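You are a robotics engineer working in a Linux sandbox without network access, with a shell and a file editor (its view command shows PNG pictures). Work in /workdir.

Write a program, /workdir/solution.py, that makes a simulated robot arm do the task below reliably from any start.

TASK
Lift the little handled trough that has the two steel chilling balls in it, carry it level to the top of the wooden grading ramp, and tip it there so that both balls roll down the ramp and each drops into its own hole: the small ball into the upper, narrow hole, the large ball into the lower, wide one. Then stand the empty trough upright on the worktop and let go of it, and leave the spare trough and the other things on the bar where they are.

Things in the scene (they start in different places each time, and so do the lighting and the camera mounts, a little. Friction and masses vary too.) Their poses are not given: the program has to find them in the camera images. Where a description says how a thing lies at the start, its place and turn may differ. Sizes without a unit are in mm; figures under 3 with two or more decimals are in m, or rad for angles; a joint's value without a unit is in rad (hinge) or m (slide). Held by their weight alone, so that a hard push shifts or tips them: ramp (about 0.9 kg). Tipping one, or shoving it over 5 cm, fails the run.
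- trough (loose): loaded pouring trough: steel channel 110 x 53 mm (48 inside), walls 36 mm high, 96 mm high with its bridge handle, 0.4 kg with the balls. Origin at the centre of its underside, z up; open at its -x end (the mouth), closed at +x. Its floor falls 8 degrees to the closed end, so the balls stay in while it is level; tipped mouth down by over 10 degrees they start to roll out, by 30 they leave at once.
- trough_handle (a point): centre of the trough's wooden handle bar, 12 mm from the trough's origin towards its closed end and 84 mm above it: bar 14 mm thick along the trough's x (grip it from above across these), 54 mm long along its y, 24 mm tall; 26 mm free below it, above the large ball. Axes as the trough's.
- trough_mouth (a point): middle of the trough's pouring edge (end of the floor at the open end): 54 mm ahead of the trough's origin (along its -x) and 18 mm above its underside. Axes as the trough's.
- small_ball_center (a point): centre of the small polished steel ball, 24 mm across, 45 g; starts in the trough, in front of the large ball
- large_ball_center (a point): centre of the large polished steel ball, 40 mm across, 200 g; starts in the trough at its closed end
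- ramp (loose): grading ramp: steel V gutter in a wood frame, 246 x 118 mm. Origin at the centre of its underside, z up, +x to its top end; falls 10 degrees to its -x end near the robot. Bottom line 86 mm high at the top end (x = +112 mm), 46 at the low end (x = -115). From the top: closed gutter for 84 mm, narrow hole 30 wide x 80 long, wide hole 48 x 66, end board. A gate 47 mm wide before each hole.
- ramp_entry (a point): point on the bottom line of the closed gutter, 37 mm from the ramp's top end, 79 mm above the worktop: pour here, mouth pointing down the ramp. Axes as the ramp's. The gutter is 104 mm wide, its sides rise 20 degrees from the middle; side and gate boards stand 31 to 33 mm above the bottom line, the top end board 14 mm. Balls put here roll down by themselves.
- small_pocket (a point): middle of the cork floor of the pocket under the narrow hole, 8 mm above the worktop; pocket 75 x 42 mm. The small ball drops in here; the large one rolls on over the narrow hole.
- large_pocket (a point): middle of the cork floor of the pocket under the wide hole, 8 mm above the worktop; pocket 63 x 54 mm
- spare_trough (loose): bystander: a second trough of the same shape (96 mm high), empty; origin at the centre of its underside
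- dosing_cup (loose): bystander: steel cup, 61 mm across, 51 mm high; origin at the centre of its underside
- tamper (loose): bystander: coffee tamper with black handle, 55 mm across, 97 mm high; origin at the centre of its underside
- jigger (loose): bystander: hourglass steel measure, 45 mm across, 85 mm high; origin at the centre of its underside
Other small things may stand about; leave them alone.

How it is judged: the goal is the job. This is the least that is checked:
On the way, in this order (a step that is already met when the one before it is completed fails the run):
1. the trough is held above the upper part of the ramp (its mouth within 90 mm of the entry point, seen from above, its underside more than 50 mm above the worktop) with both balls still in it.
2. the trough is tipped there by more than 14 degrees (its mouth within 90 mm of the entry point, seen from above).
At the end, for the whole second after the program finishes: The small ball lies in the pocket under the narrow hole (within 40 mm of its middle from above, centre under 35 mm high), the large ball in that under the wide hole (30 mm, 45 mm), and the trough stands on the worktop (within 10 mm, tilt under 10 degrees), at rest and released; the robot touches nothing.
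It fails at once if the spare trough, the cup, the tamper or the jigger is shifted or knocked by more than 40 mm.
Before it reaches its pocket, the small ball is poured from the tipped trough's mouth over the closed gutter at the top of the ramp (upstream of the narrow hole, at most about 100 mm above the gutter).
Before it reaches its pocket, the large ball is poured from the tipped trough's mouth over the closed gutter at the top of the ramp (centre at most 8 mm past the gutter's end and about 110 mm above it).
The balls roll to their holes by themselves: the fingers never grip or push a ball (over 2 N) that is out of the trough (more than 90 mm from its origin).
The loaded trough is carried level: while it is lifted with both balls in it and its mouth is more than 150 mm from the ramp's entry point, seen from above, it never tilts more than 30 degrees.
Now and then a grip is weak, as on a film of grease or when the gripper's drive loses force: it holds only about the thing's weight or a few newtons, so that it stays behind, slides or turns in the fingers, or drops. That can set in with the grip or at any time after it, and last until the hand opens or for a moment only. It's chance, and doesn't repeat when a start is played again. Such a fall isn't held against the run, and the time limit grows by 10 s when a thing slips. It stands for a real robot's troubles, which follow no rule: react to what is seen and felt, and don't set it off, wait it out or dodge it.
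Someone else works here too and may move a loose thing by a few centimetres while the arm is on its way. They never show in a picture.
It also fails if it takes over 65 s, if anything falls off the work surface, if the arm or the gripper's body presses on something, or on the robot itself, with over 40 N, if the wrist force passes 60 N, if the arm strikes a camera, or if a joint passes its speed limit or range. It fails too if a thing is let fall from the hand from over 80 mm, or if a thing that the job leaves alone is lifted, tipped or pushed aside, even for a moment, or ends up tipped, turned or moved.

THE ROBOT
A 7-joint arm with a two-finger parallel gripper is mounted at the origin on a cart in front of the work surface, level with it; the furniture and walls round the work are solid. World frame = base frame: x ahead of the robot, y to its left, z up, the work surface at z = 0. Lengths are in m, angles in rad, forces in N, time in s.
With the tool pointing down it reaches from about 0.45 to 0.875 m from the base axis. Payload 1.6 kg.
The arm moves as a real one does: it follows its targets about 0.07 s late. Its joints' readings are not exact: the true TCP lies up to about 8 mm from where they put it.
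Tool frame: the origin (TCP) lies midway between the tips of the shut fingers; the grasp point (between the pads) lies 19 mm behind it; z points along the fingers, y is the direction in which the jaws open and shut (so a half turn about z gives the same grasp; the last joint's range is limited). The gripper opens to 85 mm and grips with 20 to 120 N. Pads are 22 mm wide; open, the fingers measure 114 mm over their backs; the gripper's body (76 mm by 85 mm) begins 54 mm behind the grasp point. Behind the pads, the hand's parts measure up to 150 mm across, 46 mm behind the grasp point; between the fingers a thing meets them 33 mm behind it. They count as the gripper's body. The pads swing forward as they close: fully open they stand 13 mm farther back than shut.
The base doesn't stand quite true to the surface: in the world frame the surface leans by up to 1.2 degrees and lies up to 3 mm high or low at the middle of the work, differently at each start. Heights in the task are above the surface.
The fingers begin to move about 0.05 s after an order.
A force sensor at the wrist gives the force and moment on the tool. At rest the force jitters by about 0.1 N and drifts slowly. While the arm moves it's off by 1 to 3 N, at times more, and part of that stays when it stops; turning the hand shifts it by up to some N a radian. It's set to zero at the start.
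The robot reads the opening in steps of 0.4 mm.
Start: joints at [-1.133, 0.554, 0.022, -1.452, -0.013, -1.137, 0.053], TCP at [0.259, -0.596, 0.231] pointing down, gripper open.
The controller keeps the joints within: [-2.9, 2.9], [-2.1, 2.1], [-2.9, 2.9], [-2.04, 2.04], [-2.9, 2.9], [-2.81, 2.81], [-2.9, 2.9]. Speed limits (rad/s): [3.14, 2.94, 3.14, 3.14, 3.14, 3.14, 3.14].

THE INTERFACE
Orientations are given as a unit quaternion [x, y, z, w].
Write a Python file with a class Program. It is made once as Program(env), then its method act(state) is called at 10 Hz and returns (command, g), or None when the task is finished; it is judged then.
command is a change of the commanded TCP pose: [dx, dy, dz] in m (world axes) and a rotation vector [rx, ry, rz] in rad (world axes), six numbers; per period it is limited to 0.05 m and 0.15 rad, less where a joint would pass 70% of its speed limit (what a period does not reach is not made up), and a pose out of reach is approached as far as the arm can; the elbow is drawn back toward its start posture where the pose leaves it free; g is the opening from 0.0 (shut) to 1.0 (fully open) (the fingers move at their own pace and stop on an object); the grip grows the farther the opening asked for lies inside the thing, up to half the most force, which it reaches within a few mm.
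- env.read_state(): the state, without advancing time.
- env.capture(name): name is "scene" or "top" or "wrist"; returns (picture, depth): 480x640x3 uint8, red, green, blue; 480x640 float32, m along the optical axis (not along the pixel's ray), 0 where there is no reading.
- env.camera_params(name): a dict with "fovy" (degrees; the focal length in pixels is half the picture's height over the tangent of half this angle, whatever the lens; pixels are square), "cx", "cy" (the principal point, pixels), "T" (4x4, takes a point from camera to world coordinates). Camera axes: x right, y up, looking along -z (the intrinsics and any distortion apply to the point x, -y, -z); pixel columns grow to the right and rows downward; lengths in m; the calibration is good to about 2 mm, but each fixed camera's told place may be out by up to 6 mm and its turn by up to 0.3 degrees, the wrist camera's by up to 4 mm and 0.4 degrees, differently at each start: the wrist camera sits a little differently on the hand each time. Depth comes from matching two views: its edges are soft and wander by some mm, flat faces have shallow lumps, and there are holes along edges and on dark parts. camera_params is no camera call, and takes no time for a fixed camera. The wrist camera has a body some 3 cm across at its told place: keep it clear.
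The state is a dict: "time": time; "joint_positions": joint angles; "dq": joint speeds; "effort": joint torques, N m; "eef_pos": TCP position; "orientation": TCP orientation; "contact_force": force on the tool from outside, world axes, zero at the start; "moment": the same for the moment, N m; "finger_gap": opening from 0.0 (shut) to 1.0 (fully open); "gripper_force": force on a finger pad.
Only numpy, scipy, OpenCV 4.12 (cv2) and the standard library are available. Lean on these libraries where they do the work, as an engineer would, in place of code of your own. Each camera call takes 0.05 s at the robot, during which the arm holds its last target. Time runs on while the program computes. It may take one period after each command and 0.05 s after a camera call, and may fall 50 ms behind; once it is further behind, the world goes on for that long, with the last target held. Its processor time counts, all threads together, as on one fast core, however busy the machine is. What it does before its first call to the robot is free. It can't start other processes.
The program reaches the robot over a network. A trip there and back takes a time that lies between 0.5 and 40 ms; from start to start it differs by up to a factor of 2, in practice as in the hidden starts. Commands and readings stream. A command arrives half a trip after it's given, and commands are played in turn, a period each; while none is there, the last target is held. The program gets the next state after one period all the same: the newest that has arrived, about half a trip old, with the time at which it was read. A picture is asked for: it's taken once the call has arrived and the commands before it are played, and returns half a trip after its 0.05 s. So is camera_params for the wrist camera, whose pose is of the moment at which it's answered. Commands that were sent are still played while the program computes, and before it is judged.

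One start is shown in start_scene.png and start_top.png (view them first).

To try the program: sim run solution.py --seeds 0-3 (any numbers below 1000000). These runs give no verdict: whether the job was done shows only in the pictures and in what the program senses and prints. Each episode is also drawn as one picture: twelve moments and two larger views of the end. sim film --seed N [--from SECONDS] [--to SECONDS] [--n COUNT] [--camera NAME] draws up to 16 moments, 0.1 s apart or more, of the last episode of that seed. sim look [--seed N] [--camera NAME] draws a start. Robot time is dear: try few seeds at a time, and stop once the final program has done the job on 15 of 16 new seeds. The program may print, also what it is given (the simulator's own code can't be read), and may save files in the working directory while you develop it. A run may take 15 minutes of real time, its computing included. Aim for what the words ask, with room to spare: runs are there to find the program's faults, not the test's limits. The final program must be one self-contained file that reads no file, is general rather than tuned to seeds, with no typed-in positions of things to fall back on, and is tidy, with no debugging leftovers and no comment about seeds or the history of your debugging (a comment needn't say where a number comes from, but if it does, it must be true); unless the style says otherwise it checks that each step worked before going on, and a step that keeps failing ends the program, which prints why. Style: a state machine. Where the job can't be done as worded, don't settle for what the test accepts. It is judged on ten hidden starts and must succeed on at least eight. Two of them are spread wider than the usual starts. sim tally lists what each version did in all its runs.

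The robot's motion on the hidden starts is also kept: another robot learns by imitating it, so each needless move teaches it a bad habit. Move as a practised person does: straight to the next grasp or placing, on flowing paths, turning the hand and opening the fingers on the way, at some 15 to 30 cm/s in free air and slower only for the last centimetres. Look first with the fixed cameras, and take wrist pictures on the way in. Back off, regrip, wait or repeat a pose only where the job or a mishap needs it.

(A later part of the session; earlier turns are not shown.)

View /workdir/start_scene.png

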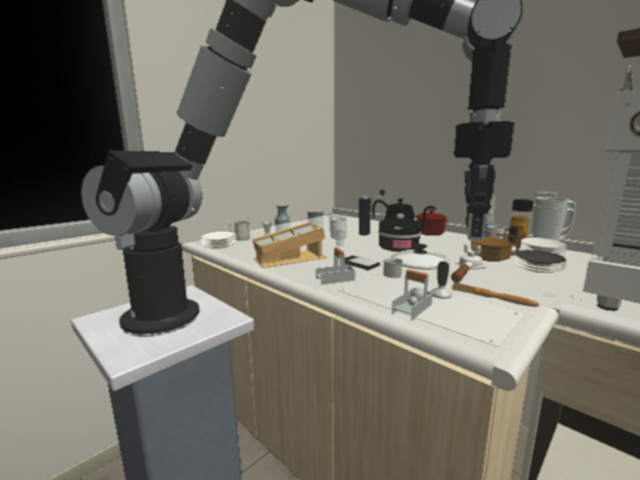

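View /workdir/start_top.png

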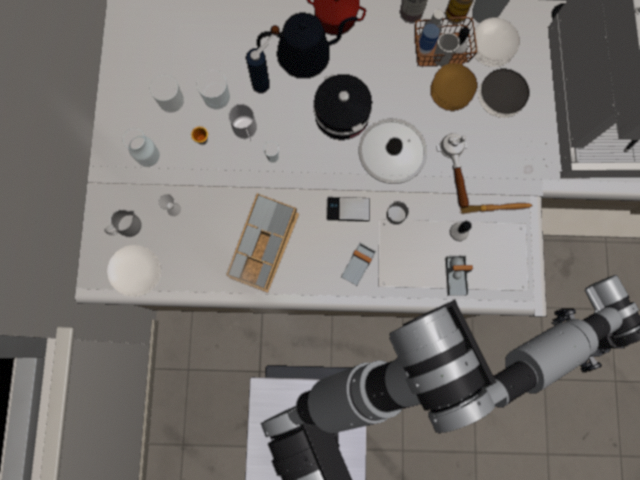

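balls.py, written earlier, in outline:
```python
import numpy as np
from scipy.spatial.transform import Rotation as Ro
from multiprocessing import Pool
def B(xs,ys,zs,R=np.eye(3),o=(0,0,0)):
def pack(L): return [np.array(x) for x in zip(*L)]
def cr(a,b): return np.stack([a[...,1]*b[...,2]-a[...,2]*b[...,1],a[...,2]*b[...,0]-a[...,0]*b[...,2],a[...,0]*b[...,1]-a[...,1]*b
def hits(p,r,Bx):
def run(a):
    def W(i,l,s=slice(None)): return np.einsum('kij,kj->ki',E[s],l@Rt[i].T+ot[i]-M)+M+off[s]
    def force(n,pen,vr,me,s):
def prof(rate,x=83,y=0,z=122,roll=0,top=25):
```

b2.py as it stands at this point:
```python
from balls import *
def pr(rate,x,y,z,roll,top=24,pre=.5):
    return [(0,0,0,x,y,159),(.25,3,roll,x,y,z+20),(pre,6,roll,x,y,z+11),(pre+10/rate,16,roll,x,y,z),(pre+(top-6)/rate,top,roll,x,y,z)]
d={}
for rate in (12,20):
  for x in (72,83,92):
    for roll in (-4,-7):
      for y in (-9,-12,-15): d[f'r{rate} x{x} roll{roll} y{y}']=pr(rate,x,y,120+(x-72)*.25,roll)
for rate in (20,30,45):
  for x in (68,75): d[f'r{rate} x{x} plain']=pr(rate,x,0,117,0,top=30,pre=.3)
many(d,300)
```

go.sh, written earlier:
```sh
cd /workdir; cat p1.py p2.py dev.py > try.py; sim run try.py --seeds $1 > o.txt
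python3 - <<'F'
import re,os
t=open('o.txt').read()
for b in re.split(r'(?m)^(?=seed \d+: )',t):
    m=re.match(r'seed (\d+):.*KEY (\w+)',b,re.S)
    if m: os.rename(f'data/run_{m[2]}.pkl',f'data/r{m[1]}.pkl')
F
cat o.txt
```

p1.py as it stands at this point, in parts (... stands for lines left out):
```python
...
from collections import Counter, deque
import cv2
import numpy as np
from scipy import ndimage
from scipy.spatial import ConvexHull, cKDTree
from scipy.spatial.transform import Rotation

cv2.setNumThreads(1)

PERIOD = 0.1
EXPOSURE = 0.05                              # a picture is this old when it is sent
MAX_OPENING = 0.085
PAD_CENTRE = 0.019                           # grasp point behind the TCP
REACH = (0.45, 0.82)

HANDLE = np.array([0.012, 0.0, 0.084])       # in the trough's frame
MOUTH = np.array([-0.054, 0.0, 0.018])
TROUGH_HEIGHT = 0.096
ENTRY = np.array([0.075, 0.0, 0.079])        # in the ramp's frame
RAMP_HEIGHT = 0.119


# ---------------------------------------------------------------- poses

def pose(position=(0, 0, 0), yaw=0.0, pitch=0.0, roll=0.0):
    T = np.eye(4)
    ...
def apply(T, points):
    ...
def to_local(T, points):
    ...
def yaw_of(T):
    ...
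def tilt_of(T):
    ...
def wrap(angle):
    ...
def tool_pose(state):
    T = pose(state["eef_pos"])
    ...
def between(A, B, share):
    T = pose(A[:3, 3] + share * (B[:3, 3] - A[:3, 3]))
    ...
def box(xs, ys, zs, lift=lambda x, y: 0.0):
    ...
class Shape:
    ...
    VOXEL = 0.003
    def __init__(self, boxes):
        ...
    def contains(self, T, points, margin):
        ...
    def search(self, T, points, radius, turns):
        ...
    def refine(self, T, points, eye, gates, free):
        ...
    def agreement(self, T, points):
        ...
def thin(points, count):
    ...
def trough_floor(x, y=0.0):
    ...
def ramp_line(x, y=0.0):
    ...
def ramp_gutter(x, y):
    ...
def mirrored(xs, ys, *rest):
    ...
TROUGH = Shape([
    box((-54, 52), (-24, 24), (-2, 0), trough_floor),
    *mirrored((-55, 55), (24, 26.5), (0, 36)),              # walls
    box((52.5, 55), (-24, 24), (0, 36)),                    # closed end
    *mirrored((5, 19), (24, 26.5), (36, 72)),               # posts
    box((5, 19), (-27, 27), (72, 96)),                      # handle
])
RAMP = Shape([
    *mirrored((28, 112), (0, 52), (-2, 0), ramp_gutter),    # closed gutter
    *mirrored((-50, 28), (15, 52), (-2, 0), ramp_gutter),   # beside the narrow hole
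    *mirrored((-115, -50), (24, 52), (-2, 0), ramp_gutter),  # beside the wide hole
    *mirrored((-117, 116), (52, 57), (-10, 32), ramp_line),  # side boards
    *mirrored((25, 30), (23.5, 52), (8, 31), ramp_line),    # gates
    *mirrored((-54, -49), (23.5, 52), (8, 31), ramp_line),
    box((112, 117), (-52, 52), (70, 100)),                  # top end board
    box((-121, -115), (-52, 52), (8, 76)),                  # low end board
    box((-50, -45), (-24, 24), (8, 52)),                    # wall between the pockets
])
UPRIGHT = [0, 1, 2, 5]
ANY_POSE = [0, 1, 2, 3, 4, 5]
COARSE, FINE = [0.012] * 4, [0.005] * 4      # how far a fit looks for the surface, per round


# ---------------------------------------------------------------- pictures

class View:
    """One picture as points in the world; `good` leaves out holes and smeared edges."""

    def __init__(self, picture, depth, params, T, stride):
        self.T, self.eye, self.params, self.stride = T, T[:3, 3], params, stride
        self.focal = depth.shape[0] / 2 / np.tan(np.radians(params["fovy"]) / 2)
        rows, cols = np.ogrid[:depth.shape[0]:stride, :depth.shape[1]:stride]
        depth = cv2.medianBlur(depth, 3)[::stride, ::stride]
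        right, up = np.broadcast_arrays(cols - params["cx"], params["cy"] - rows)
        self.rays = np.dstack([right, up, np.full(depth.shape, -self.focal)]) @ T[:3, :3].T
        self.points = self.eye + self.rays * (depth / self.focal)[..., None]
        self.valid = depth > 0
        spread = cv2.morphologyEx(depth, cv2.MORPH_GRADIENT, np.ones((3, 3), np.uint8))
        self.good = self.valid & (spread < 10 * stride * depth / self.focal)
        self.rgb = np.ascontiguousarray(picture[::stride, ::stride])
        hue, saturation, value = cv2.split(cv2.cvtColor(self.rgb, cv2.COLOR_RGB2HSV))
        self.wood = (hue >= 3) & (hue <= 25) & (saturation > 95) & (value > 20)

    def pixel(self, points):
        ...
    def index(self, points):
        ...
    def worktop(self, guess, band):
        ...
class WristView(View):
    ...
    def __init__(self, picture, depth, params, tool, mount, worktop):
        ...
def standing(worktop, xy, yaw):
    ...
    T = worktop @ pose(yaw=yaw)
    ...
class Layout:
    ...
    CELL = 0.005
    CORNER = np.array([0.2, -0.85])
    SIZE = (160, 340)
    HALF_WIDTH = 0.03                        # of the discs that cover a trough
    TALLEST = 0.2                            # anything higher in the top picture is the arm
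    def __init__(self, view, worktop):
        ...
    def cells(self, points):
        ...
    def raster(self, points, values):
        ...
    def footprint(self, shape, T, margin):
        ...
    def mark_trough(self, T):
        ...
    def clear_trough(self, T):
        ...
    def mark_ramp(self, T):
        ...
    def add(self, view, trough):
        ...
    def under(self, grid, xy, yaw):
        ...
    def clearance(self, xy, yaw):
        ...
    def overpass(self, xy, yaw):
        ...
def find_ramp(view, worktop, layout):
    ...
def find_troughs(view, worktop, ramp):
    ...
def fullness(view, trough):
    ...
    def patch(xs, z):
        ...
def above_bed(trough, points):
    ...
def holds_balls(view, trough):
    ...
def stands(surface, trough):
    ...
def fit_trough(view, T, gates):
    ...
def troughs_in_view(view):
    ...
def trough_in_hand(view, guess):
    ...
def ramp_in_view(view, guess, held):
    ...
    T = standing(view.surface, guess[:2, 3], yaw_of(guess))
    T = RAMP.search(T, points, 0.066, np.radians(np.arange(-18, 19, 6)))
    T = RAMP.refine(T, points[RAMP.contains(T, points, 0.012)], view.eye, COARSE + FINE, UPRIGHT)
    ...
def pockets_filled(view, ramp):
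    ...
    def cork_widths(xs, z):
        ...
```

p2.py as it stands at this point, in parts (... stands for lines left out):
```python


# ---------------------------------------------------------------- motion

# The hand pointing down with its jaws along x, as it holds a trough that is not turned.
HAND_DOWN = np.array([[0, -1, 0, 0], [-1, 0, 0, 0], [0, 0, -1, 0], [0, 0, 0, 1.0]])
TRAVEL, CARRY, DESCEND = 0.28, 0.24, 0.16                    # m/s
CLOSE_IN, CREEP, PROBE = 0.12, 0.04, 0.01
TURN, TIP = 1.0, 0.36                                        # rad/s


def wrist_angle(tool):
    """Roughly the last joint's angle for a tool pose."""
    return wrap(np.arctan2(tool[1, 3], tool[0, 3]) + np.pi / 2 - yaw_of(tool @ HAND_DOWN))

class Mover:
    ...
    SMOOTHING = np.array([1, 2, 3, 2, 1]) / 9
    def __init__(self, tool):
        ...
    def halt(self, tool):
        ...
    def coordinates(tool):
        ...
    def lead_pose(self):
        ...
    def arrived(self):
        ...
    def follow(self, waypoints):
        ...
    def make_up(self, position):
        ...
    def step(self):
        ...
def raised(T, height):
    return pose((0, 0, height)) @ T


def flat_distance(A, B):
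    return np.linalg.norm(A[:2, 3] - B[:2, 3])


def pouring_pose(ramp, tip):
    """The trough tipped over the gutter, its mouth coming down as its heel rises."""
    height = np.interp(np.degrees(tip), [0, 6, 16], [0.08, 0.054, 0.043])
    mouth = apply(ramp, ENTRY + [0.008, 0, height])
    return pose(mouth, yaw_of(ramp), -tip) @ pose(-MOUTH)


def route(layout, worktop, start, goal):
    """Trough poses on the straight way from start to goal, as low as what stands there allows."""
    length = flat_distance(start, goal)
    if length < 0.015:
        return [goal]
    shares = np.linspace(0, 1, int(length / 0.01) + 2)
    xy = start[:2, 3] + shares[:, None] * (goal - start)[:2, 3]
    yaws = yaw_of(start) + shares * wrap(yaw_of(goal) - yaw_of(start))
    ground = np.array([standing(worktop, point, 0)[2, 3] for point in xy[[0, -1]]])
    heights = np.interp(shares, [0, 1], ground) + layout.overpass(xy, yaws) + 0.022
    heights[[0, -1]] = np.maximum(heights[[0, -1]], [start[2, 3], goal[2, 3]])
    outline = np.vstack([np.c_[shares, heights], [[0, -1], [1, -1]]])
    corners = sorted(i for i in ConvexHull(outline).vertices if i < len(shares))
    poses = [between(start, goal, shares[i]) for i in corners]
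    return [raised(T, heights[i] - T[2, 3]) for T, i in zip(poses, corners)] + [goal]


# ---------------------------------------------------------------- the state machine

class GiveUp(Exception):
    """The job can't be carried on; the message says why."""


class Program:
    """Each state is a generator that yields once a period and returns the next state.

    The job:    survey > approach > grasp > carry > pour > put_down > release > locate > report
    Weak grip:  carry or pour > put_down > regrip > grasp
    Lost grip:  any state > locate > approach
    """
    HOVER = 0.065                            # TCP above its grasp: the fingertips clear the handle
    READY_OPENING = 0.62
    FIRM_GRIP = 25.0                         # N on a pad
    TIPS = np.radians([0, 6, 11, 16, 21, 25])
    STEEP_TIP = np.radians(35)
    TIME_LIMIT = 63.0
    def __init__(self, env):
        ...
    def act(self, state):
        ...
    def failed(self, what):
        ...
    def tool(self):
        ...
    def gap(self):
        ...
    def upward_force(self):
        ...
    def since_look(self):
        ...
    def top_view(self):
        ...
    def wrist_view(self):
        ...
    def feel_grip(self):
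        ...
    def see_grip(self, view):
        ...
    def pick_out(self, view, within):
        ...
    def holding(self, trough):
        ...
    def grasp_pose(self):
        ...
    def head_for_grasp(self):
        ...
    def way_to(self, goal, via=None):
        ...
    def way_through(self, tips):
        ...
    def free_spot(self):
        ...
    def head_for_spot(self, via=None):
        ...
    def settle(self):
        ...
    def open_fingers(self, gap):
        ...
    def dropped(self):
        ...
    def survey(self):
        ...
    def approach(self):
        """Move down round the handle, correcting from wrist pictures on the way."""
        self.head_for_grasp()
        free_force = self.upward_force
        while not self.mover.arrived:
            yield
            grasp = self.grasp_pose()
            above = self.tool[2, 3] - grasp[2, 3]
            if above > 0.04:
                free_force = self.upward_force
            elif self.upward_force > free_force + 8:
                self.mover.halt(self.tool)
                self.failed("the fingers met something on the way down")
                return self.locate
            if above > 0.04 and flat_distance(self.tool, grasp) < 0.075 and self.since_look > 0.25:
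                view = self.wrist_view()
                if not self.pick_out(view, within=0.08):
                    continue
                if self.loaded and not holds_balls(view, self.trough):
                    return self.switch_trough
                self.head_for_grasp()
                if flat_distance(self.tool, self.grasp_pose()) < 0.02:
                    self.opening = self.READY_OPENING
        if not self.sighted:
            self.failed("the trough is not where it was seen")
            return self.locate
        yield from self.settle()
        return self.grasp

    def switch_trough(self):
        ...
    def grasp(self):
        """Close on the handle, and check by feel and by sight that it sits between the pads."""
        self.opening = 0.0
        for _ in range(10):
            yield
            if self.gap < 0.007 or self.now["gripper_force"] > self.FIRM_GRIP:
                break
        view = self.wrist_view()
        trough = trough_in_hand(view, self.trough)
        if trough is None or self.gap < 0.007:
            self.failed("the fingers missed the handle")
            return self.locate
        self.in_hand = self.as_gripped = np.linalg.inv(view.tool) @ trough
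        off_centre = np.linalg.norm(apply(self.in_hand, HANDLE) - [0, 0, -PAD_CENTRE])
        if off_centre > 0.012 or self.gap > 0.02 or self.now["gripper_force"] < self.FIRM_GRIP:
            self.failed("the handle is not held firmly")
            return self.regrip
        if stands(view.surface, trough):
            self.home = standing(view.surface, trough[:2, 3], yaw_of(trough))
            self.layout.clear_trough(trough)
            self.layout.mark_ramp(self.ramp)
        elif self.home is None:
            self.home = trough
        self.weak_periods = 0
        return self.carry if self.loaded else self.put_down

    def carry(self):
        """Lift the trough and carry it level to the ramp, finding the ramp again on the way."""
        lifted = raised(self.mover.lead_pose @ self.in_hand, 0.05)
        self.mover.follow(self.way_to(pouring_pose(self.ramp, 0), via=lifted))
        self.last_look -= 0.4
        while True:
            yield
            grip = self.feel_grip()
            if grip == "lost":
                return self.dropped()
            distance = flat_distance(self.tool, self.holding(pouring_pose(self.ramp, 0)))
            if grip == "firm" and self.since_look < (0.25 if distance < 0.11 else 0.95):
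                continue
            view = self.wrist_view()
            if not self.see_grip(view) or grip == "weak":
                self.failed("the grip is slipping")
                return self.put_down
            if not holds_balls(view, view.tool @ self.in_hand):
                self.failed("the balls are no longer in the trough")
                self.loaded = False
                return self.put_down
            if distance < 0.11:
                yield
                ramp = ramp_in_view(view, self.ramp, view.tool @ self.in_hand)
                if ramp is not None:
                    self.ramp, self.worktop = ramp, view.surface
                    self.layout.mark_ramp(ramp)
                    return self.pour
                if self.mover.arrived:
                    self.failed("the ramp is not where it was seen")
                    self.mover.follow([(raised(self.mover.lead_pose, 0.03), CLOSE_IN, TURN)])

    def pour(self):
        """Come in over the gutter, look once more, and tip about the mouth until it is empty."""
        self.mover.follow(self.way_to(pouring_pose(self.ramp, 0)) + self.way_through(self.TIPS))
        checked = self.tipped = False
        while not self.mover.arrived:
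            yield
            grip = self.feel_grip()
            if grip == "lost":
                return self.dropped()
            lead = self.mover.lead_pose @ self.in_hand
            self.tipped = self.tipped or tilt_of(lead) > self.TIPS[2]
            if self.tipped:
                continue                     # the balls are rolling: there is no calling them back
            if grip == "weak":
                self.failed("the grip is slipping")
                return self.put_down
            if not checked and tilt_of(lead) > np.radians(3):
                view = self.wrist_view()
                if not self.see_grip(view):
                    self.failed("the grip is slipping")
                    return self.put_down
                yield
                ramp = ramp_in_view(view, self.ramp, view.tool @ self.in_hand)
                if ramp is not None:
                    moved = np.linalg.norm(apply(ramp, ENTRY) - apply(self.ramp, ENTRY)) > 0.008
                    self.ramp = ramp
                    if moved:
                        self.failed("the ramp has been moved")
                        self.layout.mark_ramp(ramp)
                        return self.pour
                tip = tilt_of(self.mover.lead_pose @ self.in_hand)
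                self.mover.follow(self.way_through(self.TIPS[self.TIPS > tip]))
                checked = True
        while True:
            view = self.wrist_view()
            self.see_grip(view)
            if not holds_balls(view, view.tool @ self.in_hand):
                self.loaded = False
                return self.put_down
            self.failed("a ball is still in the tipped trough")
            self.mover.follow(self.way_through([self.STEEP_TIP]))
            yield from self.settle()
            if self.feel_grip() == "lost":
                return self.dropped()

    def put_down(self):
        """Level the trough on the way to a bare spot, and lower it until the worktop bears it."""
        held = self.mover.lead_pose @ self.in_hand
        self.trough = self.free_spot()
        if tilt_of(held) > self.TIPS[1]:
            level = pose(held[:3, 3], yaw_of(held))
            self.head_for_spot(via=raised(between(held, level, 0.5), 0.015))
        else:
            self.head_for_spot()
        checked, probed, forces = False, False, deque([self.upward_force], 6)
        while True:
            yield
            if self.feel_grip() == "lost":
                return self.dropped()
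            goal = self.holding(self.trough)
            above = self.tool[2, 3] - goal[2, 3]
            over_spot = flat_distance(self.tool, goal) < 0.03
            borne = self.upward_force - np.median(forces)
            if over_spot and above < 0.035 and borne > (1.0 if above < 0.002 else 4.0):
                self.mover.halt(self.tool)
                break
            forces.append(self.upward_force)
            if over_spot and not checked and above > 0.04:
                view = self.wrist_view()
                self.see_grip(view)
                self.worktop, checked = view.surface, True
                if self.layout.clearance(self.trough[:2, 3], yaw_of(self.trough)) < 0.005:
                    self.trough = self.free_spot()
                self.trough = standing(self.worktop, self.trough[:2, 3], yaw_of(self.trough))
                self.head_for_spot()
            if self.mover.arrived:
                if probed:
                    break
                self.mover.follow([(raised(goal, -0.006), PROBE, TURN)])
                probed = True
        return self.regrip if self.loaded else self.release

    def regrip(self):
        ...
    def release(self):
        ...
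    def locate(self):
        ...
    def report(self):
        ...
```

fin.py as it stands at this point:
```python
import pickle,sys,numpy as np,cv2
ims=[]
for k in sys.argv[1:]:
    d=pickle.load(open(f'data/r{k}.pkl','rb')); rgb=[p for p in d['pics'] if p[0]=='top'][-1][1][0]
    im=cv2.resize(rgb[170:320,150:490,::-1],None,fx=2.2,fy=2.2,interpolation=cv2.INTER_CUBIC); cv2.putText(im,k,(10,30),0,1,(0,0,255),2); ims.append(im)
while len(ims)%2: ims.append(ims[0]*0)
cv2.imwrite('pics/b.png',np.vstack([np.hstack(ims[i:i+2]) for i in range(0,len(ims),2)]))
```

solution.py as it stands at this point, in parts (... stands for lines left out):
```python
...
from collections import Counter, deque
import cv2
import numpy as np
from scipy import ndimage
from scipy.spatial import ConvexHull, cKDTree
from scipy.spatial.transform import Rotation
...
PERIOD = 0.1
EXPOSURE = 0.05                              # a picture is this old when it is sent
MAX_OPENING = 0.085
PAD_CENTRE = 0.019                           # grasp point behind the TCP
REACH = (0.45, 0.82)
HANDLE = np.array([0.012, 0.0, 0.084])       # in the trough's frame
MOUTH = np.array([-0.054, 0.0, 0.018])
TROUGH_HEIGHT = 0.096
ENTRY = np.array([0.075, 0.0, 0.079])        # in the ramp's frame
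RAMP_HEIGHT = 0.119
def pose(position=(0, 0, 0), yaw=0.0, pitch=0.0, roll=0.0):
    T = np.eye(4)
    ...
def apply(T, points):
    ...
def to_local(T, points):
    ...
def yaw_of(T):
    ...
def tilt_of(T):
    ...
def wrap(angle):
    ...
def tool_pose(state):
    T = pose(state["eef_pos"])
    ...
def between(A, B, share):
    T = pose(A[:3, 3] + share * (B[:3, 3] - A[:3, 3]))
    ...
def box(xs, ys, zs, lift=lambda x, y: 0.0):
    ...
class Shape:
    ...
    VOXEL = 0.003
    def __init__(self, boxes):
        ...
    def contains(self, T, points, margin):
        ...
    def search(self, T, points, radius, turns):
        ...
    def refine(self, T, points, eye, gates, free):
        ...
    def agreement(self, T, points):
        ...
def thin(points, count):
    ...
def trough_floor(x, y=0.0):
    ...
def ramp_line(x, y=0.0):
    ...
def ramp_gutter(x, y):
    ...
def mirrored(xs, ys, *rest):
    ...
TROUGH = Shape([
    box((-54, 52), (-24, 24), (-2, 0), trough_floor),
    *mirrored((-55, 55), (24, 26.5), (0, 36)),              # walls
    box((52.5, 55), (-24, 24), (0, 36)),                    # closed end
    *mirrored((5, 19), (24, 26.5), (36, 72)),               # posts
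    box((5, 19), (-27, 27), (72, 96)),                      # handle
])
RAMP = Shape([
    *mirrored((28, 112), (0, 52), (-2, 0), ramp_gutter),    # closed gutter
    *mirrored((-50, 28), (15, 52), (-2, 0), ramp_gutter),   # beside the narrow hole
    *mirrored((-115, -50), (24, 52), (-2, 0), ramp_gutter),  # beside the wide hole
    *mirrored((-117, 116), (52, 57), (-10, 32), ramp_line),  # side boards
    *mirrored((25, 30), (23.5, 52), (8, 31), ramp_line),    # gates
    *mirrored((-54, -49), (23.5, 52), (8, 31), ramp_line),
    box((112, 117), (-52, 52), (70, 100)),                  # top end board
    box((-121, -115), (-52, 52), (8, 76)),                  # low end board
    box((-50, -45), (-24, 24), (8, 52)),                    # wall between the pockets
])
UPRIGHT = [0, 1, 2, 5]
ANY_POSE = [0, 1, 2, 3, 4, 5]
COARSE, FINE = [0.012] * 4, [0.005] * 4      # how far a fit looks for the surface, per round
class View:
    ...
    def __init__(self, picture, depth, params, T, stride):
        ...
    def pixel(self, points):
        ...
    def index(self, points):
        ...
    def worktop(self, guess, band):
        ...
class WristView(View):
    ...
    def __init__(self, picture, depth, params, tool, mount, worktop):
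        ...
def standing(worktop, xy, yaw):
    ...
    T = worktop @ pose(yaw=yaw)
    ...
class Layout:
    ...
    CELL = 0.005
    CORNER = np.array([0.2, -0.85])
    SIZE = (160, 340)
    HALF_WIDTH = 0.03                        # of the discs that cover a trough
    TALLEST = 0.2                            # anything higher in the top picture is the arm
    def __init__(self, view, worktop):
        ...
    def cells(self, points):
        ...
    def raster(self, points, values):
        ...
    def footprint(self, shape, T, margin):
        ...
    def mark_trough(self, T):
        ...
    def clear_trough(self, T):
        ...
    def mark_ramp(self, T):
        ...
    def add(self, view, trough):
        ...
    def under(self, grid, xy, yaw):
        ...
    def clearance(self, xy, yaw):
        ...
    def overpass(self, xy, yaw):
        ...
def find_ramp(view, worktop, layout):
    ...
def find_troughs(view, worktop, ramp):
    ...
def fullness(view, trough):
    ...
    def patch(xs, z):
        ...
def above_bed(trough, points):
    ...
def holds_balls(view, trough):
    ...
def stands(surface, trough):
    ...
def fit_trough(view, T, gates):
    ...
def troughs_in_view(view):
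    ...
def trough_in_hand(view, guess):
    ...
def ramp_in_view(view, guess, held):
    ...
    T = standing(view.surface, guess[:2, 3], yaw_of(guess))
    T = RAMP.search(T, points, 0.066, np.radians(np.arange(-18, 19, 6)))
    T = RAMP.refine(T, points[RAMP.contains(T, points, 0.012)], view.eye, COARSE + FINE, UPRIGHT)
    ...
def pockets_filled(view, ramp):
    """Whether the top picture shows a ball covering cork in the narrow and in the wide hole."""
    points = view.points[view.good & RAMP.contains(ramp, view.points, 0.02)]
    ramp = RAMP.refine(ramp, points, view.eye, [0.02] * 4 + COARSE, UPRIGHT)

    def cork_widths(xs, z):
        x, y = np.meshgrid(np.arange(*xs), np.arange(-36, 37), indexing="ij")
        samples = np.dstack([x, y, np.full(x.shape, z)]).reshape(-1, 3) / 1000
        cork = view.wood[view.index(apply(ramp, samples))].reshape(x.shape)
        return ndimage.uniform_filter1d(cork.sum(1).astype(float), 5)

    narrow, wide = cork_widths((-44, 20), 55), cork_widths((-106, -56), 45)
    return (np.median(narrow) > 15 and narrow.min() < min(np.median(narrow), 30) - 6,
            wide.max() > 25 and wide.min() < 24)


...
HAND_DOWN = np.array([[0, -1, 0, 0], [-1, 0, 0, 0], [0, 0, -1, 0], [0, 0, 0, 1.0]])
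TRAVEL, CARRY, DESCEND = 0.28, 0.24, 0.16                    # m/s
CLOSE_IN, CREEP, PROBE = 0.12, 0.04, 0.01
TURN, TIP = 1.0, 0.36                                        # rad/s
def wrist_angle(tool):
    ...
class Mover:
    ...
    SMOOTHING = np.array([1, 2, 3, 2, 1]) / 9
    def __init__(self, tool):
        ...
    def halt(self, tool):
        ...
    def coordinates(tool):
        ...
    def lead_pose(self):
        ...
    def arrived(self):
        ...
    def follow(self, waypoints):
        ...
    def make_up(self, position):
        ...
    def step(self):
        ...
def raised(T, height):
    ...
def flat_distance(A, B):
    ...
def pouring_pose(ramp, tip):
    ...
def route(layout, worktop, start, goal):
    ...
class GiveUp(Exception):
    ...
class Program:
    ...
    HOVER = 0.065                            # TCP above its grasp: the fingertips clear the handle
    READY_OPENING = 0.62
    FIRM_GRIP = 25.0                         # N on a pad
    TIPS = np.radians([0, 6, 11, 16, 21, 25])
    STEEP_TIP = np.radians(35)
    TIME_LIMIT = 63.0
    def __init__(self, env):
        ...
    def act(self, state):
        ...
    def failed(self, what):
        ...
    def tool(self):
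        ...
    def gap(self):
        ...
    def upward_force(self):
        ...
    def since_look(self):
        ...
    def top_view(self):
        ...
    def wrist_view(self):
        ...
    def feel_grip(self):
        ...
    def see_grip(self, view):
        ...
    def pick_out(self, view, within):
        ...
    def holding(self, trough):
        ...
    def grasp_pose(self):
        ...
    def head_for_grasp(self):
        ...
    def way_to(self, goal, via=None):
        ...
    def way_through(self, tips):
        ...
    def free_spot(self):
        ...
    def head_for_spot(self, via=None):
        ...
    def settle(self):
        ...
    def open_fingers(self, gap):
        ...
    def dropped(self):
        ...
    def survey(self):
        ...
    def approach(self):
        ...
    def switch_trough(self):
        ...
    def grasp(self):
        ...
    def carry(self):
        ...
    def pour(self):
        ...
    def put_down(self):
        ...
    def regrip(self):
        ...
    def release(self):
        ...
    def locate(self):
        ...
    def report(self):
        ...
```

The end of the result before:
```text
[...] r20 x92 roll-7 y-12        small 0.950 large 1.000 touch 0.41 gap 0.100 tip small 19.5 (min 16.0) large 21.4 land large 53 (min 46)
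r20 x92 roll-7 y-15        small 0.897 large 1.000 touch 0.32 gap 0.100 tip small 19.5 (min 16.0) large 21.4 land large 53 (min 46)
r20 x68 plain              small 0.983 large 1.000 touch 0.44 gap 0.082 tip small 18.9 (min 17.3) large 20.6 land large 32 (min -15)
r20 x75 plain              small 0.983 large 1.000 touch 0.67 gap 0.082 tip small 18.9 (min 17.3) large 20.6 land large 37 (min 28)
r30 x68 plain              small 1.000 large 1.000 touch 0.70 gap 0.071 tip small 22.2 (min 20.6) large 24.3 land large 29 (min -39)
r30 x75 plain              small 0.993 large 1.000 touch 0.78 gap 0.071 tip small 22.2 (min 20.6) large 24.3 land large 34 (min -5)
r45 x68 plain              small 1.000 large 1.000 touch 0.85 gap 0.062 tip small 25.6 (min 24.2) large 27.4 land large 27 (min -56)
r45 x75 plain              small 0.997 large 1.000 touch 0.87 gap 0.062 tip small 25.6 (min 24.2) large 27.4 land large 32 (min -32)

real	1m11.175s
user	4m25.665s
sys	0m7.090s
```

```bash
cd /workdir; cat > b2.py <<'E'
from balls import *
def pr(rate,x,y,z,roll,top=22,pre=.5):
    return [(0,0,0,x,y,159),(.25,3,roll,x,y,z+20),(pre,6,roll,x,y,z+8),(pre+8/rate,14,roll,x,y,z),(pre+(top-6)/rate,top,roll,x,y,z)]
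d={}
for rate in (10,14):
  for x in (94,100,106):
    for roll,y in ((0,0),(-3,-12),(-4,-10),(-4,-13),(-4,-16),(-6,-13)): d[f'r{rate} x{x} roll{roll} y{y}']=pr(rate,x,y,125+(x-94)*.2,roll)
many(d,400)
E
export OPENBLAS_NUM_THREADS=1; time python3 b2.py
```

```text
r10 x94 roll0 y0           small 0.485 large 1.000 touch 0.62 gap 0.107 tip small 15.2 (min 13.1) large 16.3 land large 58 (min 52)
r10 x94 roll-3 y-12        small 1.000 large 1.000 touch 0.03 gap 0.141 tip small 15.4 (min 13.0) large 16.9 land large 59 (min 53)
r10 x94 roll-4 y-10        small 1.000 large 1.000 touch 0.04 gap 0.139 tip small 15.5 (min 12.9) large 17.0 land large 59 (min 52)
r10 x94 roll-4 y-13        small 1.000 large 1.000 touch 0.03 gap 0.139 tip small 15.5 (min 12.9) large 17.0 land large 60 (min 53)
r10 x94 roll-4 y-16        small 0.998 large 1.000 touch 0.01 gap 0.139 tip small 15.5 (min 12.9) large 17.0 land large 60 (min 53)
r10 x94 roll-6 y-13        small 1.000 large 1.000 touch 0.03 gap 0.119 tip small 15.7 (min 12.9) large 16.9 land large 60 (min 52)
r10 x100 roll0 y0          small 0.657 large 1.000 touch 0.46 gap 0.107 tip small 15.2 (min 13.1) large 16.3 land large 64 (min 58)
r10 x100 roll-3 y-12       small 1.000 large 1.000 touch 0.05 gap 0.141 tip small 15.4 (min 13.0) large 16.9 land large 65 (min 58)
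r10 x100 roll-4 y-10       small 1.000 large 1.000 touch 0.06 gap 0.139 tip small 15.5 (min 12.9) large 17.0 land large 65 (min 58)
r10 x100 roll-4 y-13       small 1.000 large 1.000 touch 0.04 gap 0.139 tip small 15.5 (min 12.9) large 17.0 land large 66 (min 59)
r10 x100 roll-4 y-16       small 1.000 large 1.000 touch 0.01 gap 0.139 tip small 15.5 (min 12.9) large 17.0 land large 66 (min 59)
r10 x100 roll-6 y-13       small 1.000 large 0.998 touch 0.05 gap 0.119 tip small 15.7 (min 12.9) large 16.9 land large 66 (min 58)
r10 x106 roll0 y0          small 0.927 large 1.000 touch 0.21 gap 0.107 tip small 15.2 (min 13.1) large 16.3 land large 70 (min 64)
r10 x106 roll-3 y-12       small 1.000 large 1.000 touch 0.07 gap 0.141 tip small 15.4 (min 13.0) large 16.9 land large 71 (min 64)
r10 x106 roll-4 y-10       small 1.000 large 1.000 touch 0.07 gap 0.139 tip small 15.5 (min 12.9) large 17.0 land large 71 (min 64)
r10 x106 roll-4 y-13       small 1.000 large 1.000 touch 0.05 gap 0.139 tip small 15.5 (min 12.9) large 17.0 land large 72 (min 65)
r10 x106 roll-4 y-16       small 1.000 large 1.000 touch 0.02 gap 0.139 tip small 15.5 (min 12.9) large 17.0 land large 72 (min 65)
r10 x106 roll-6 y-13       small 1.000 large 0.998 touch 0.07 gap 0.119 tip small 15.7 (min 12.9) large 16.9 land large 72 (min 64)
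r14 x94 roll0 y0           small 0.610 large 1.000 touch 0.72 gap 0.094 tip small 16.8 (min 14.8) large 18.2 land large 56 (min 48)
r14 x94 roll-3 y-12        small 0.998 large 1.000 touch 0.07 gap 0.125 tip small 17.1 (min 14.7) large 18.9 land large 57 (min 50)
r14 x94 roll-4 y-10        small 0.995 large 1.000 touch 0.15 gap 0.127 tip small 17.1 (min 14.6) large 19.0 land large 57 (min 50)
r14 x94 roll-4 y-13        small 0.998 large 1.000 touch 0.06 gap 0.127 tip small 17.1 (min 14.6) large 19.0 land large 58 (min 50)
r14 x94 roll-4 y-16        small 0.965 large 1.000 touch 0.07 gap 0.127 tip small 17.1 (min 14.6) large 19.0 land large 58 (min 51)
r14 x94 roll-6 y-13        small 0.998 large 0.998 touch 0.07 gap 0.114 tip small 17.3 (min 14.5) large 19.0 land large 58 (min 51)
r14 x100 roll0 y0          small 0.645 large 1.000 touch 0.69 gap 0.094 tip small 16.8 (min 14.8) large 18.2 land large 62 (min 54)
r14 x100 roll-3 y-12       small 1.000 large 1.000 touch 0.09 gap 0.125 tip small 17.1 (min 14.7) large 18.9 land large 63 (min 56)
r14 x100 roll-4 y-10       small 1.000 large 1.000 touch 0.19 gap 0.127 tip small 17.1 (min 14.6) large 19.0 land large 63 (min 56)
r14 x100 roll-4 y-13       small 1.000 large 1.000 touch 0.06 gap 0.127 tip small 17.1 (min 14.6) large 19.0 land large 64 (min 56)
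r14 x100 roll-4 y-16       small 0.995 large 1.000 touch 0.04 gap 0.127 tip small 17.1 (min 14.6) large 19.0 land large 64 (min 57)
r14 x100 roll-6 y-13       small 1.000 large 0.998 touch 0.07 gap 0.114 tip small 17.3 (min 14.5) large 19.0 land large 64 (min 57)
r14 x106 roll0 y0          small 0.820 large 1.000 touch 0.59 gap 0.094 tip small 16.8 (min 14.8) large 18.2 land large 68 (min 60)
r14 x106 roll-3 y-12       small 1.000 large 1.000 touch 0.11 gap 0.125 tip small 17.1 (min 14.7) large 18.9 land large 69 (min 62)
r14 x106 roll-4 y-10       small 1.000 large 1.000 touch 0.20 gap 0.127 tip small 17.1 (min 14.6) large 19.0 land large 69 (min 62)
r14 x106 roll-4 y-13       small 1.000 large 1.000 touch 0.06 gap 0.127 tip small 17.1 (min 14.6) large 19.0 land large 70 (min 62)
r14 x106 roll-4 y-16       small 1.000 large 1.000 touch 0.03 gap 0.127 tip small 17.1 (min 14.6) large 19.0 land large 70 (min 63)
r14 x106 roll-6 y-13       small 0.998 large 0.995 touch 0.07 gap 0.114 tip small 17.3 (min 14.5) large 19.0 land large 70 (min 63)

real	1m26.644s
user	5m9.781s
sys	0m25.239s
```

```bash
cd /workdir; python3 - <<'E'
def cut(s,a,b,new):
    i=s.index(a); j=s.index(b,i) if b else len(s); return s[:i]+new+s[j:]
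def rep(s,a,b):
    assert a in s,a; return s.replace(a,b)
s=open('p1.py').read()
s=cut(s,'        hue, saturation, value =','    def pixel','''        self.wood = wood_coloured(self.rgb)

''')
s=rep(s,'class View:','''def wood_coloured(rgb):
    """Brown pixels, judged after taking out the light's tint; the bright half is mostly white."""
    sample = rgb[::4, ::4].reshape(-1, 3)
    white = np.median(sample[sample.sum(1) >= np.median(sample.sum(1))], axis=0)
    balanced = cv2.transform(rgb, np.diag(160 / np.maximum(white, 1)))
    return cv2.inRange(cv2.cvtColor(balanced, cv2.COLOR_RGB2HSV), (2, SAT, 25), (27, 255, 255)) > 0


class View:''').replace("PERIOD = 0.1","SAT=65\nPERIOD = 0.1")
s=rep(s,'def wrap(','''def tip_of(trough):
    """How far the mouth points down."""
    return np.arcsin(trough[2, 0])


def wrap(''')
open('p1.py','w').write(s)
s=open('p2.py').read()
s=cut(s,'def pouring_pose','def route','''def pouring_pose(ramp, tip):
    """The trough tipped over the closed gutter, its mouth coming down as its heel rises.

    A small ball that lands on the gutter's side swings across it, and the large one can then
    sweep it past its hole. So the trough is banked a little, which lines the balls up along one
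    wall, and held so that the small ball's track lies over the gutter's bottom line.
    """
    degrees = np.degrees(tip)
    height = np.interp(degrees, [0, 3, 6, 14], [0.08, 0.068, 0.056, 0.048])
    bank = np.radians(np.interp(degrees, [0, 3], [0, 3.5]))
    mouth = apply(ramp, ENTRY + [0.023, -SMALL_BALL_PLAY, height])
    return pose(mouth, yaw_of(ramp), -tip, -bank) @ pose(-MOUTH)


''')
s=rep(s,"TURN, TIP = 1.0, 0.36 ","TURN, TIP = 1.0, 0.22 ")
s=rep(s,"CLOSE_IN, CREEP, PROBE = 0.12, 0.04, 0.01","CLOSE_IN, CREEP = 0.12, 0.04")
s=rep(s,"[0, 6, 11, 16, 21, 25])","[0, 3, 6, 10, 14, 22])\n    ROLLING_TIP = np.radians(11)")
s=rep(s,"STEEP_TIP = np.radians(35)","STEEP_TIP = np.radians(32)")
s=rep(s,'''            lead = self.mover.lead_pose @ self.in_hand
            self.tipped = self.tipped or tilt_of(lead) > self.TIPS[2]''','''            tip = tip_of(self.mover.lead_pose @ self.in_hand)
            self.tipped = self.tipped or tip > self.ROLLING_TIP''')
s=rep(s,"if not checked and tilt_of(lead) > np.radians(3):","if not checked and len(self.mover.waypoints) < len(self.TIPS) and tip > self.TIPS[1] / 2:")
s=rep(s,"tip = tilt_of(self.mover.lead_pose","tip = tip_of(self.mover.lead_pose")
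s=rep(s,"if tilt_of(held) > self.TIPS[1]:","if tilt_of(held) > np.radians(6):")
s=rep(s,'''        checked, probed, forces = False, False, deque([self.upward_force], 6)
        while True:
            yield
            if self.feel_grip() == "lost":''','''        checked, forces = False, deque([self.upward_force], 6)
        while not self.mover.arrived:
            yield
            if self.feel_grip() == "lost":''')
s=rep(s,'''            borne = self.upward_force - np.median(forces)
            if over_spot and above < 0.035 and borne > (1.0 if above < 0.002 else 4.0):''','''            if over_spot and above < 0.035 and self.upward_force > np.median(forces) + 4:''')
s=cut(s,'''            if self.mover.arrived:
                if probed''','''        return self.regrip if''','''        yield from self.settle()
''')
s=rep(s,"lower it until the worktop bears it","lower it onto the worktop")
open('p2.py','w').write(s)
s=open('p1.py').read()
s=rep(s,"TROUGH_HEIGHT = 0.096\n","TROUGH_HEIGHT = 0.096\nSMALL_BALL_PLAY = 0.012                      # from the trough's middle to a wall\n")
open('p1.py','w').write(s)
E
cat > t5.py <<'E'
import p1; from p1 import *
import pickle,glob
D=[]
for f in sorted(glob.glob('data/r[0-9]*.pkl'),key=lambda f:int(f[6:-4])):
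    d=pickle.load(open(f,'rb')); D.append((int(f[6:-4]),d))
for sat in (40,50,60,70,80,95):
    p1.SAT=sat; bad=[]; nw=0; marg=[]; pk=''
    for k,d in D:
        v=View(*d['pics'][0][1],d['top'],d['top']['T'],1); w=v.worktop(pose(),.03); L=Layout(v,w); r=find_ramp(v,w,L); tr=find_troughs(v,w,r) if r is not None else []
        if len(tr)!=2: bad.append((k,len(tr)))
        else: marg.append(fullness(v,tr[0])-fullness(v,tr[1]))
        W=[p for p in d['pics'] if p[3]]
        if W:
            if not tr or flat_distance(tr[0],W[0][3][4])>.01: bad.append((k,'pick'))
            pk+='%d%d '%pockets_filled(View(*d['pics'][-1][1],d['top'],d['top']['T'],1),W[-1][3][3])
        for n,im,t,x in W[:2]: nw+=any(flat_distance(T,x[4])<.03 for T in troughs_in_view(WristView(*im,d['wrist'],x[0],d['mount'],x[2])))
    print(sat,bad,nw,np.sort(marg)[:3].round(3),pk)
E
OPENBLAS_NUM_THREADS=1 python3 t5.py
```

```text
Traceback (most recent call last):
  File "/workdir/t5.py", line 14, in <module>
    if not tr or flat_distance(tr[0],W[0][3][4])>.01: bad.append((k,'pick'))
                 ^^^^^^^^^^^^^
NameError: name 'flat_distance' is not defined
```

```bash
cd /workdir; cat p1.py p2.py > solution.py; sed -i 's/import p1; from p1 import \*/import solution as p1; from solution import */' t5.py; OPENBLAS_NUM_THREADS=1 python3 t5.py
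```

```text
40 [] 40 [0.062 0.068 0.072] 01 11 11 11 11 11 11 11 11 01 01 01 01 11 11 01 11 01 11 11 
50 [] 40 [0.062 0.068 0.071] 01 11 11 11 11 11 11 11 11 01 01 01 01 11 11 01 11 01 11 11 
60 [] 40 [0.063 0.068 0.073] 11 11 11 11 11 11 11 11 11 01 01 01 01 11 11 01 11 01 11 11 
70 [] 40 [0.06  0.07  0.072] 11 11 11 11 11 11 11 11 11 01 01 01 01 11 11 01 11 01 11 11 
80 [] 40 [0.063 0.069 0.07 ] 11 11 11 11 01 11 11 11 11 01 01 01 01 11 11 01 11 01 11 11 
95 [(20, 0)] 40 [0.06  0.067 0.073] 11 11 11 11 01 11 11 11 11 01 01 00 11 11 11 11 11 01 11 11
```

```bash
cd /workdir; python3 - <<'E'
def cut(s,a,b,new):
    i=s.index(a); j=s.index(b,i) if b else len(s); return s[:i]+new+s[j:]
def rep(s,a,b):
    assert a in s,a; return s.replace(a,b)
s=open('p1.py').read()
s=rep(s,"SAT=65\n","")
s=cut(s,'def wood_coloured','class View:','''def brownness(rgb):
    """Saturation (0 to 255) of the brown pixels, once the light's tint is taken out."""
    sample = rgb[::4, ::4].reshape(-1, 3)
    white = np.median(sample[sample.sum(1) >= np.median(sample.sum(1))], axis=0)
    balanced = cv2.transform(rgb, np.diag(160 / np.maximum(white, 1)))
    hue, saturation, value = cv2.split(cv2.cvtColor(balanced, cv2.COLOR_RGB2HSV))
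    return saturation * ((hue >= 2) & (hue <= 27) & (value >= 25))


''')
s=rep(s,"        self.wood = wood_coloured(self.rgb)\n","        self.brown = brownness(self.rgb)\n        self.wood = self.brown > 60\n")
s=rep(s,'''        cork = view.wood[view.index(apply(ramp, samples))].reshape(x.shape)
''','''        brown = ndimage.map_coordinates(view.brown, view.pixel(apply(ramp, samples)), order=1)
        cork = brown.reshape(x.shape) > max(60, 0.7 * np.percentile(brown, 90))
''')
s=rep(s,"wide.max() > 25 and wide.min() < 24","wide.max() > 20 and wide.min() < 24")
open('p1.py','w').write(s)
E
cat p1.py p2.py > solution.py; sed -i 's/(40,50,60,70,80,95)/(60,)/' t5.py; OPENBLAS_NUM_THREADS=1 python3 t5.py
cat > ends.py <<'E'
import cv2,numpy as np,glob,sys,os,pickle
from solution import *
ims=[]
for k in sys.argv[1:]:
    im=cv2.imread(max(glob.glob(f'pics/film_*_{k}.png'),key=os.path.getmtime)); d=pickle.load(open(f'data/r{k}.pkl','rb')); ramp=[p[3] for p in d['pics'] if p[3]][-1][3]
    v=View(*d['pics'][0][1],d['top'],d['top']['T'],1); r,c=v.pixel(ramp[:3,3]+[0,0,.05])*600/640; r=int(r)+675; c=int(c)+600
    x=cv2.resize(im[r-55:r+55,c-45:c+45],None,fx=4,fy=4,interpolation=cv2.INTER_CUBIC); cv2.putText(x,k,(5,30),0,1,(0,0,255),2); ims.append(x)
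while len(ims)%4: ims.append(ims[0]*0)
cv2.imwrite('pics/b.png',np.vstack([np.hstack(ims[i:i+4]) for i in range(0,len(ims),4)]))
E
bash go.sh 9-11 | grep -v drawn; bash go.sh 17 | grep -v drawn; bash go.sh 20-27 | grep -v drawn; python3 ends.py 9 10 11 17 20 21 22 23 24 25 26 27
```

View /workdir/pics/b.png

```text
60 [] 40 [0.063 0.069 0.072] 11 11 11 11 11 11 11 11 11 01 01 01 01 11 11 01 11 01 11 11 
seed 9: ran (13.52 s, 0.2 s of it while the program computed)
  peaks : {'wrist_N': 5.78, 'joint_speed': 0.32}
    Poured; the trough stands empty. From above, a ball shows in the narrow hole and shows in the wide one.
    approach@0.0 grasp@3.8 carry@4.2 pour@6.0 put_down@8.5 release@11.1 locate@11.3 None@12.1
    trough [480.7 -40.0 -1.9 | 13.2 1.7 -0.3] ramp [531.9 151.8 -4.2 | 13.6 1.7 -0.5] pics 12 maxcpu 0.11
seed 10: ran (13.47 s, 0.25 s of it while the program computed)
  peaks : {'wrist_N': 5.81, 'joint_speed': 0.3}
    Poured; the trough stands empty. From above, a ball shows in the narrow hole and shows in the wide one.
    approach@0.0 grasp@3.1 carry@3.5 pour@6.2 put_down@8.6 release@11.0 locate@11.2 None@12.0
    trough [481.0 -59.9 -3.3 | -11.7 1.4 0.1] ramp [497.7 139.1 -2.4 | -11.5 1.3 -0.1] pics 14 maxcpu 0.13
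seed 11: ran (13.27 s, 0.19 s of it while the program computed)
  peaks : {'wrist_N': 5.84, 'joint_speed': 0.38}
    Poured; the trough stands empty. From above, a ball shows in the narrow hole and shows in the wide one.
    approach@0.0 grasp@2.9 carry@3.2 pour@5.9 put_down@8.4 release@10.8 locate@11.0 None@11.8
    trough [479.0 -20.3 -8.4 | -15.3 0.5 -0.5] ramp [465.6 171.8 -9.1 | -15.7 0.5 -0.5] pics 13 maxcpu 0.12
3 run
seed 17: ran (13.62 s, 0.17 s of it while the program computed)
  peaks : {'wrist_N': 6.14, 'joint_speed': 0.28}
    Poured; the trough stands empty. From above, a ball shows in the narrow hole and shows in the wide one.
    approach@0.0 grasp@3.0 carry@3.4 pour@6.3 put_down@8.7 release@11.2 locate@11.4 None@12.2
    trough [479.5 -30.2 0.8 | 0.8 0.7 0.9] ramp [516.4 161.5 4.5 | 0.5 0.7 0.7] pics 14 maxcpu 0.11
1 run
seed 20: ran (13.62 s, 0.19 s of it while the program computed)
  peaks : {'wrist_N': 9.53, 'joint_speed': 0.31}; upsets: ['ramp was moved 26 mm at 5.6 s']
    Poured; the trough stands empty. From above, a ball shows in the narrow hole and shows in the wide one.
    approach@0.0 grasp@2.5 carry@3.0 pour@6.2 put_down@8.7 release@11.2 locate@11.4 None@12.2
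    trough [481.1 289.8 -6.8 | -1.7 -0.2 -0.9] ramp [501.6 79.7 -3.3 | -1.8 -0.1 -0.6] pics 14 maxcpu 0.12
seed 21: ran (13.73 s, 0.25 s of it while the program computed)
  peaks : {'wrist_N': 5.25, 'joint_speed': 0.33}
    Poured; the trough stands empty. From above, a ball shows in the narrow hole and shows in the wide one.
    approach@0.0 grasp@3.3 carry@3.7 pour@6.6 put_down@9.0 release@11.3 locate@11.5 None@12.3
    trough [590.1 107.7 -4.6 | -1.4 2.0 -0.8] ramp [534.7 294.5 -4.6 | -1.2 1.9 -0.9] pics 13 maxcpu 0.11
seed 22: ran (14.62 s, 0.2 s of it while the program computed)
  peaks : {'wrist_N': 5.14, 'joint_speed': 0.3}
    Poured; the trough stands empty. From above, a ball shows in the narrow hole and shows in the wide one.
    approach@0.0 grasp@2.8 carry@3.2 pour@6.3 put_down@8.8 release@12.2 locate@12.4 None@13.2
    trough [472.0 -271.1 -4.0 | 7.1 1.3 -0.3] ramp [504.8 139.9 -6.0 | 7.0 1.3 -0.6] pics 14 maxcpu 0.10
seed 23: ran (14.35 s, 0.21 s of it while the program computed)
  peaks : {'wrist_N': 5.98, 'joint_speed': 0.29}; upsets: ['ramp was moved 27 mm at 6.2 s']
    6.8 s: the ramp has been moved
    Poured; the trough stands empty. From above, a ball shows in the narrow hole and shows in the wide one.
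    approach@0.0 grasp@3.3 carry@3.7 pour@6.4 put_down@9.4 release@11.9 locate@12.1 None@12.9
    trough [500.4 19.1 1.4 | -7.8 0.4 -0.6] ramp [534.9 212.5 -0.5 | -7.8 0.4 -0.7] pics 14 maxcpu 0.10
seed 24: ran (13.21 s, 0.24 s of it while the program computed)
  peaks : {'wrist_N': 6.64, 'joint_speed': 0.3}; upsets: ['ramp was moved 35 mm at 5.1 s']
    Poured; the trough stands empty. From above, a ball shows in the narrow hole and shows in the wide one.
    approach@0.0 grasp@3.2 carry@3.6 pour@5.8 put_down@8.4 release@10.8 locate@11.0 None@11.8
    trough [469.4 -120.7 -8.1 | -1.7 -0.1 0.6] ramp [487.3 72.9 -5.2 | -1.8 -0.1 0.7] pics 13 maxcpu 0.12
seed 25: ran (14.15 s, 0.17 s of it while the program computed)
  peaks : {'wrist_N': 5.71, 'joint_speed': 0.3}
    Poured; the trough stands empty. From above, a ball shows in the narrow hole and shows in the wide one.
    approach@0.0 grasp@2.5 carry@2.9 pour@6.6 put_down@9.1 release@11.7 locate@11.9 None@12.7
    trough [481.1 -10.4 -2.1 | 5.4 1.4 -0.4] ramp [507.2 184.7 -4.5 | 5.5 1.4 -0.6] pics 15 maxcpu 0.11
seed 26: ran (13.88 s, 0.21 s of it while the program computed)
  peaks : {'wrist_N': 6.82, 'joint_speed': 0.31}
    Poured; the trough stands empty. From above, a ball shows in the narrow hole and shows in the wide one.
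    approach@0.0 grasp@3.3 carry@3.7 pour@6.5 put_down@8.9 release@11.4 locate@11.6 None@12.4
    trough [550.5 37.8 -5.2 | 19.2 0.9 -0.1] ramp [502.1 229.0 -6.2 | 19.0 0.9 -0.2] pics 13 maxcpu 0.11
seed 27: ran (13.52 s, 0.36 s of it while the program computed)
  peaks : {'wrist_N': 8.95, 'joint_speed': 0.29}; upsets: ['ramp was moved 32 mm at 3.0 s']
    Poured; the trough stands empty. From above, a ball shows in the narrow hole and shows in the wide one.
    approach@0.0 grasp@3.4 carry@3.8 pour@6.0 put_down@8.6 release@11.1 locate@11.3 None@12.1
    trough [469.7 -100.3 -3.6 | -6.6 0.4 0.6] ramp [501.4 109.4 0.1 | -6.5 0.3 0.5] pics 13 maxcpu 0.11
8 run
```

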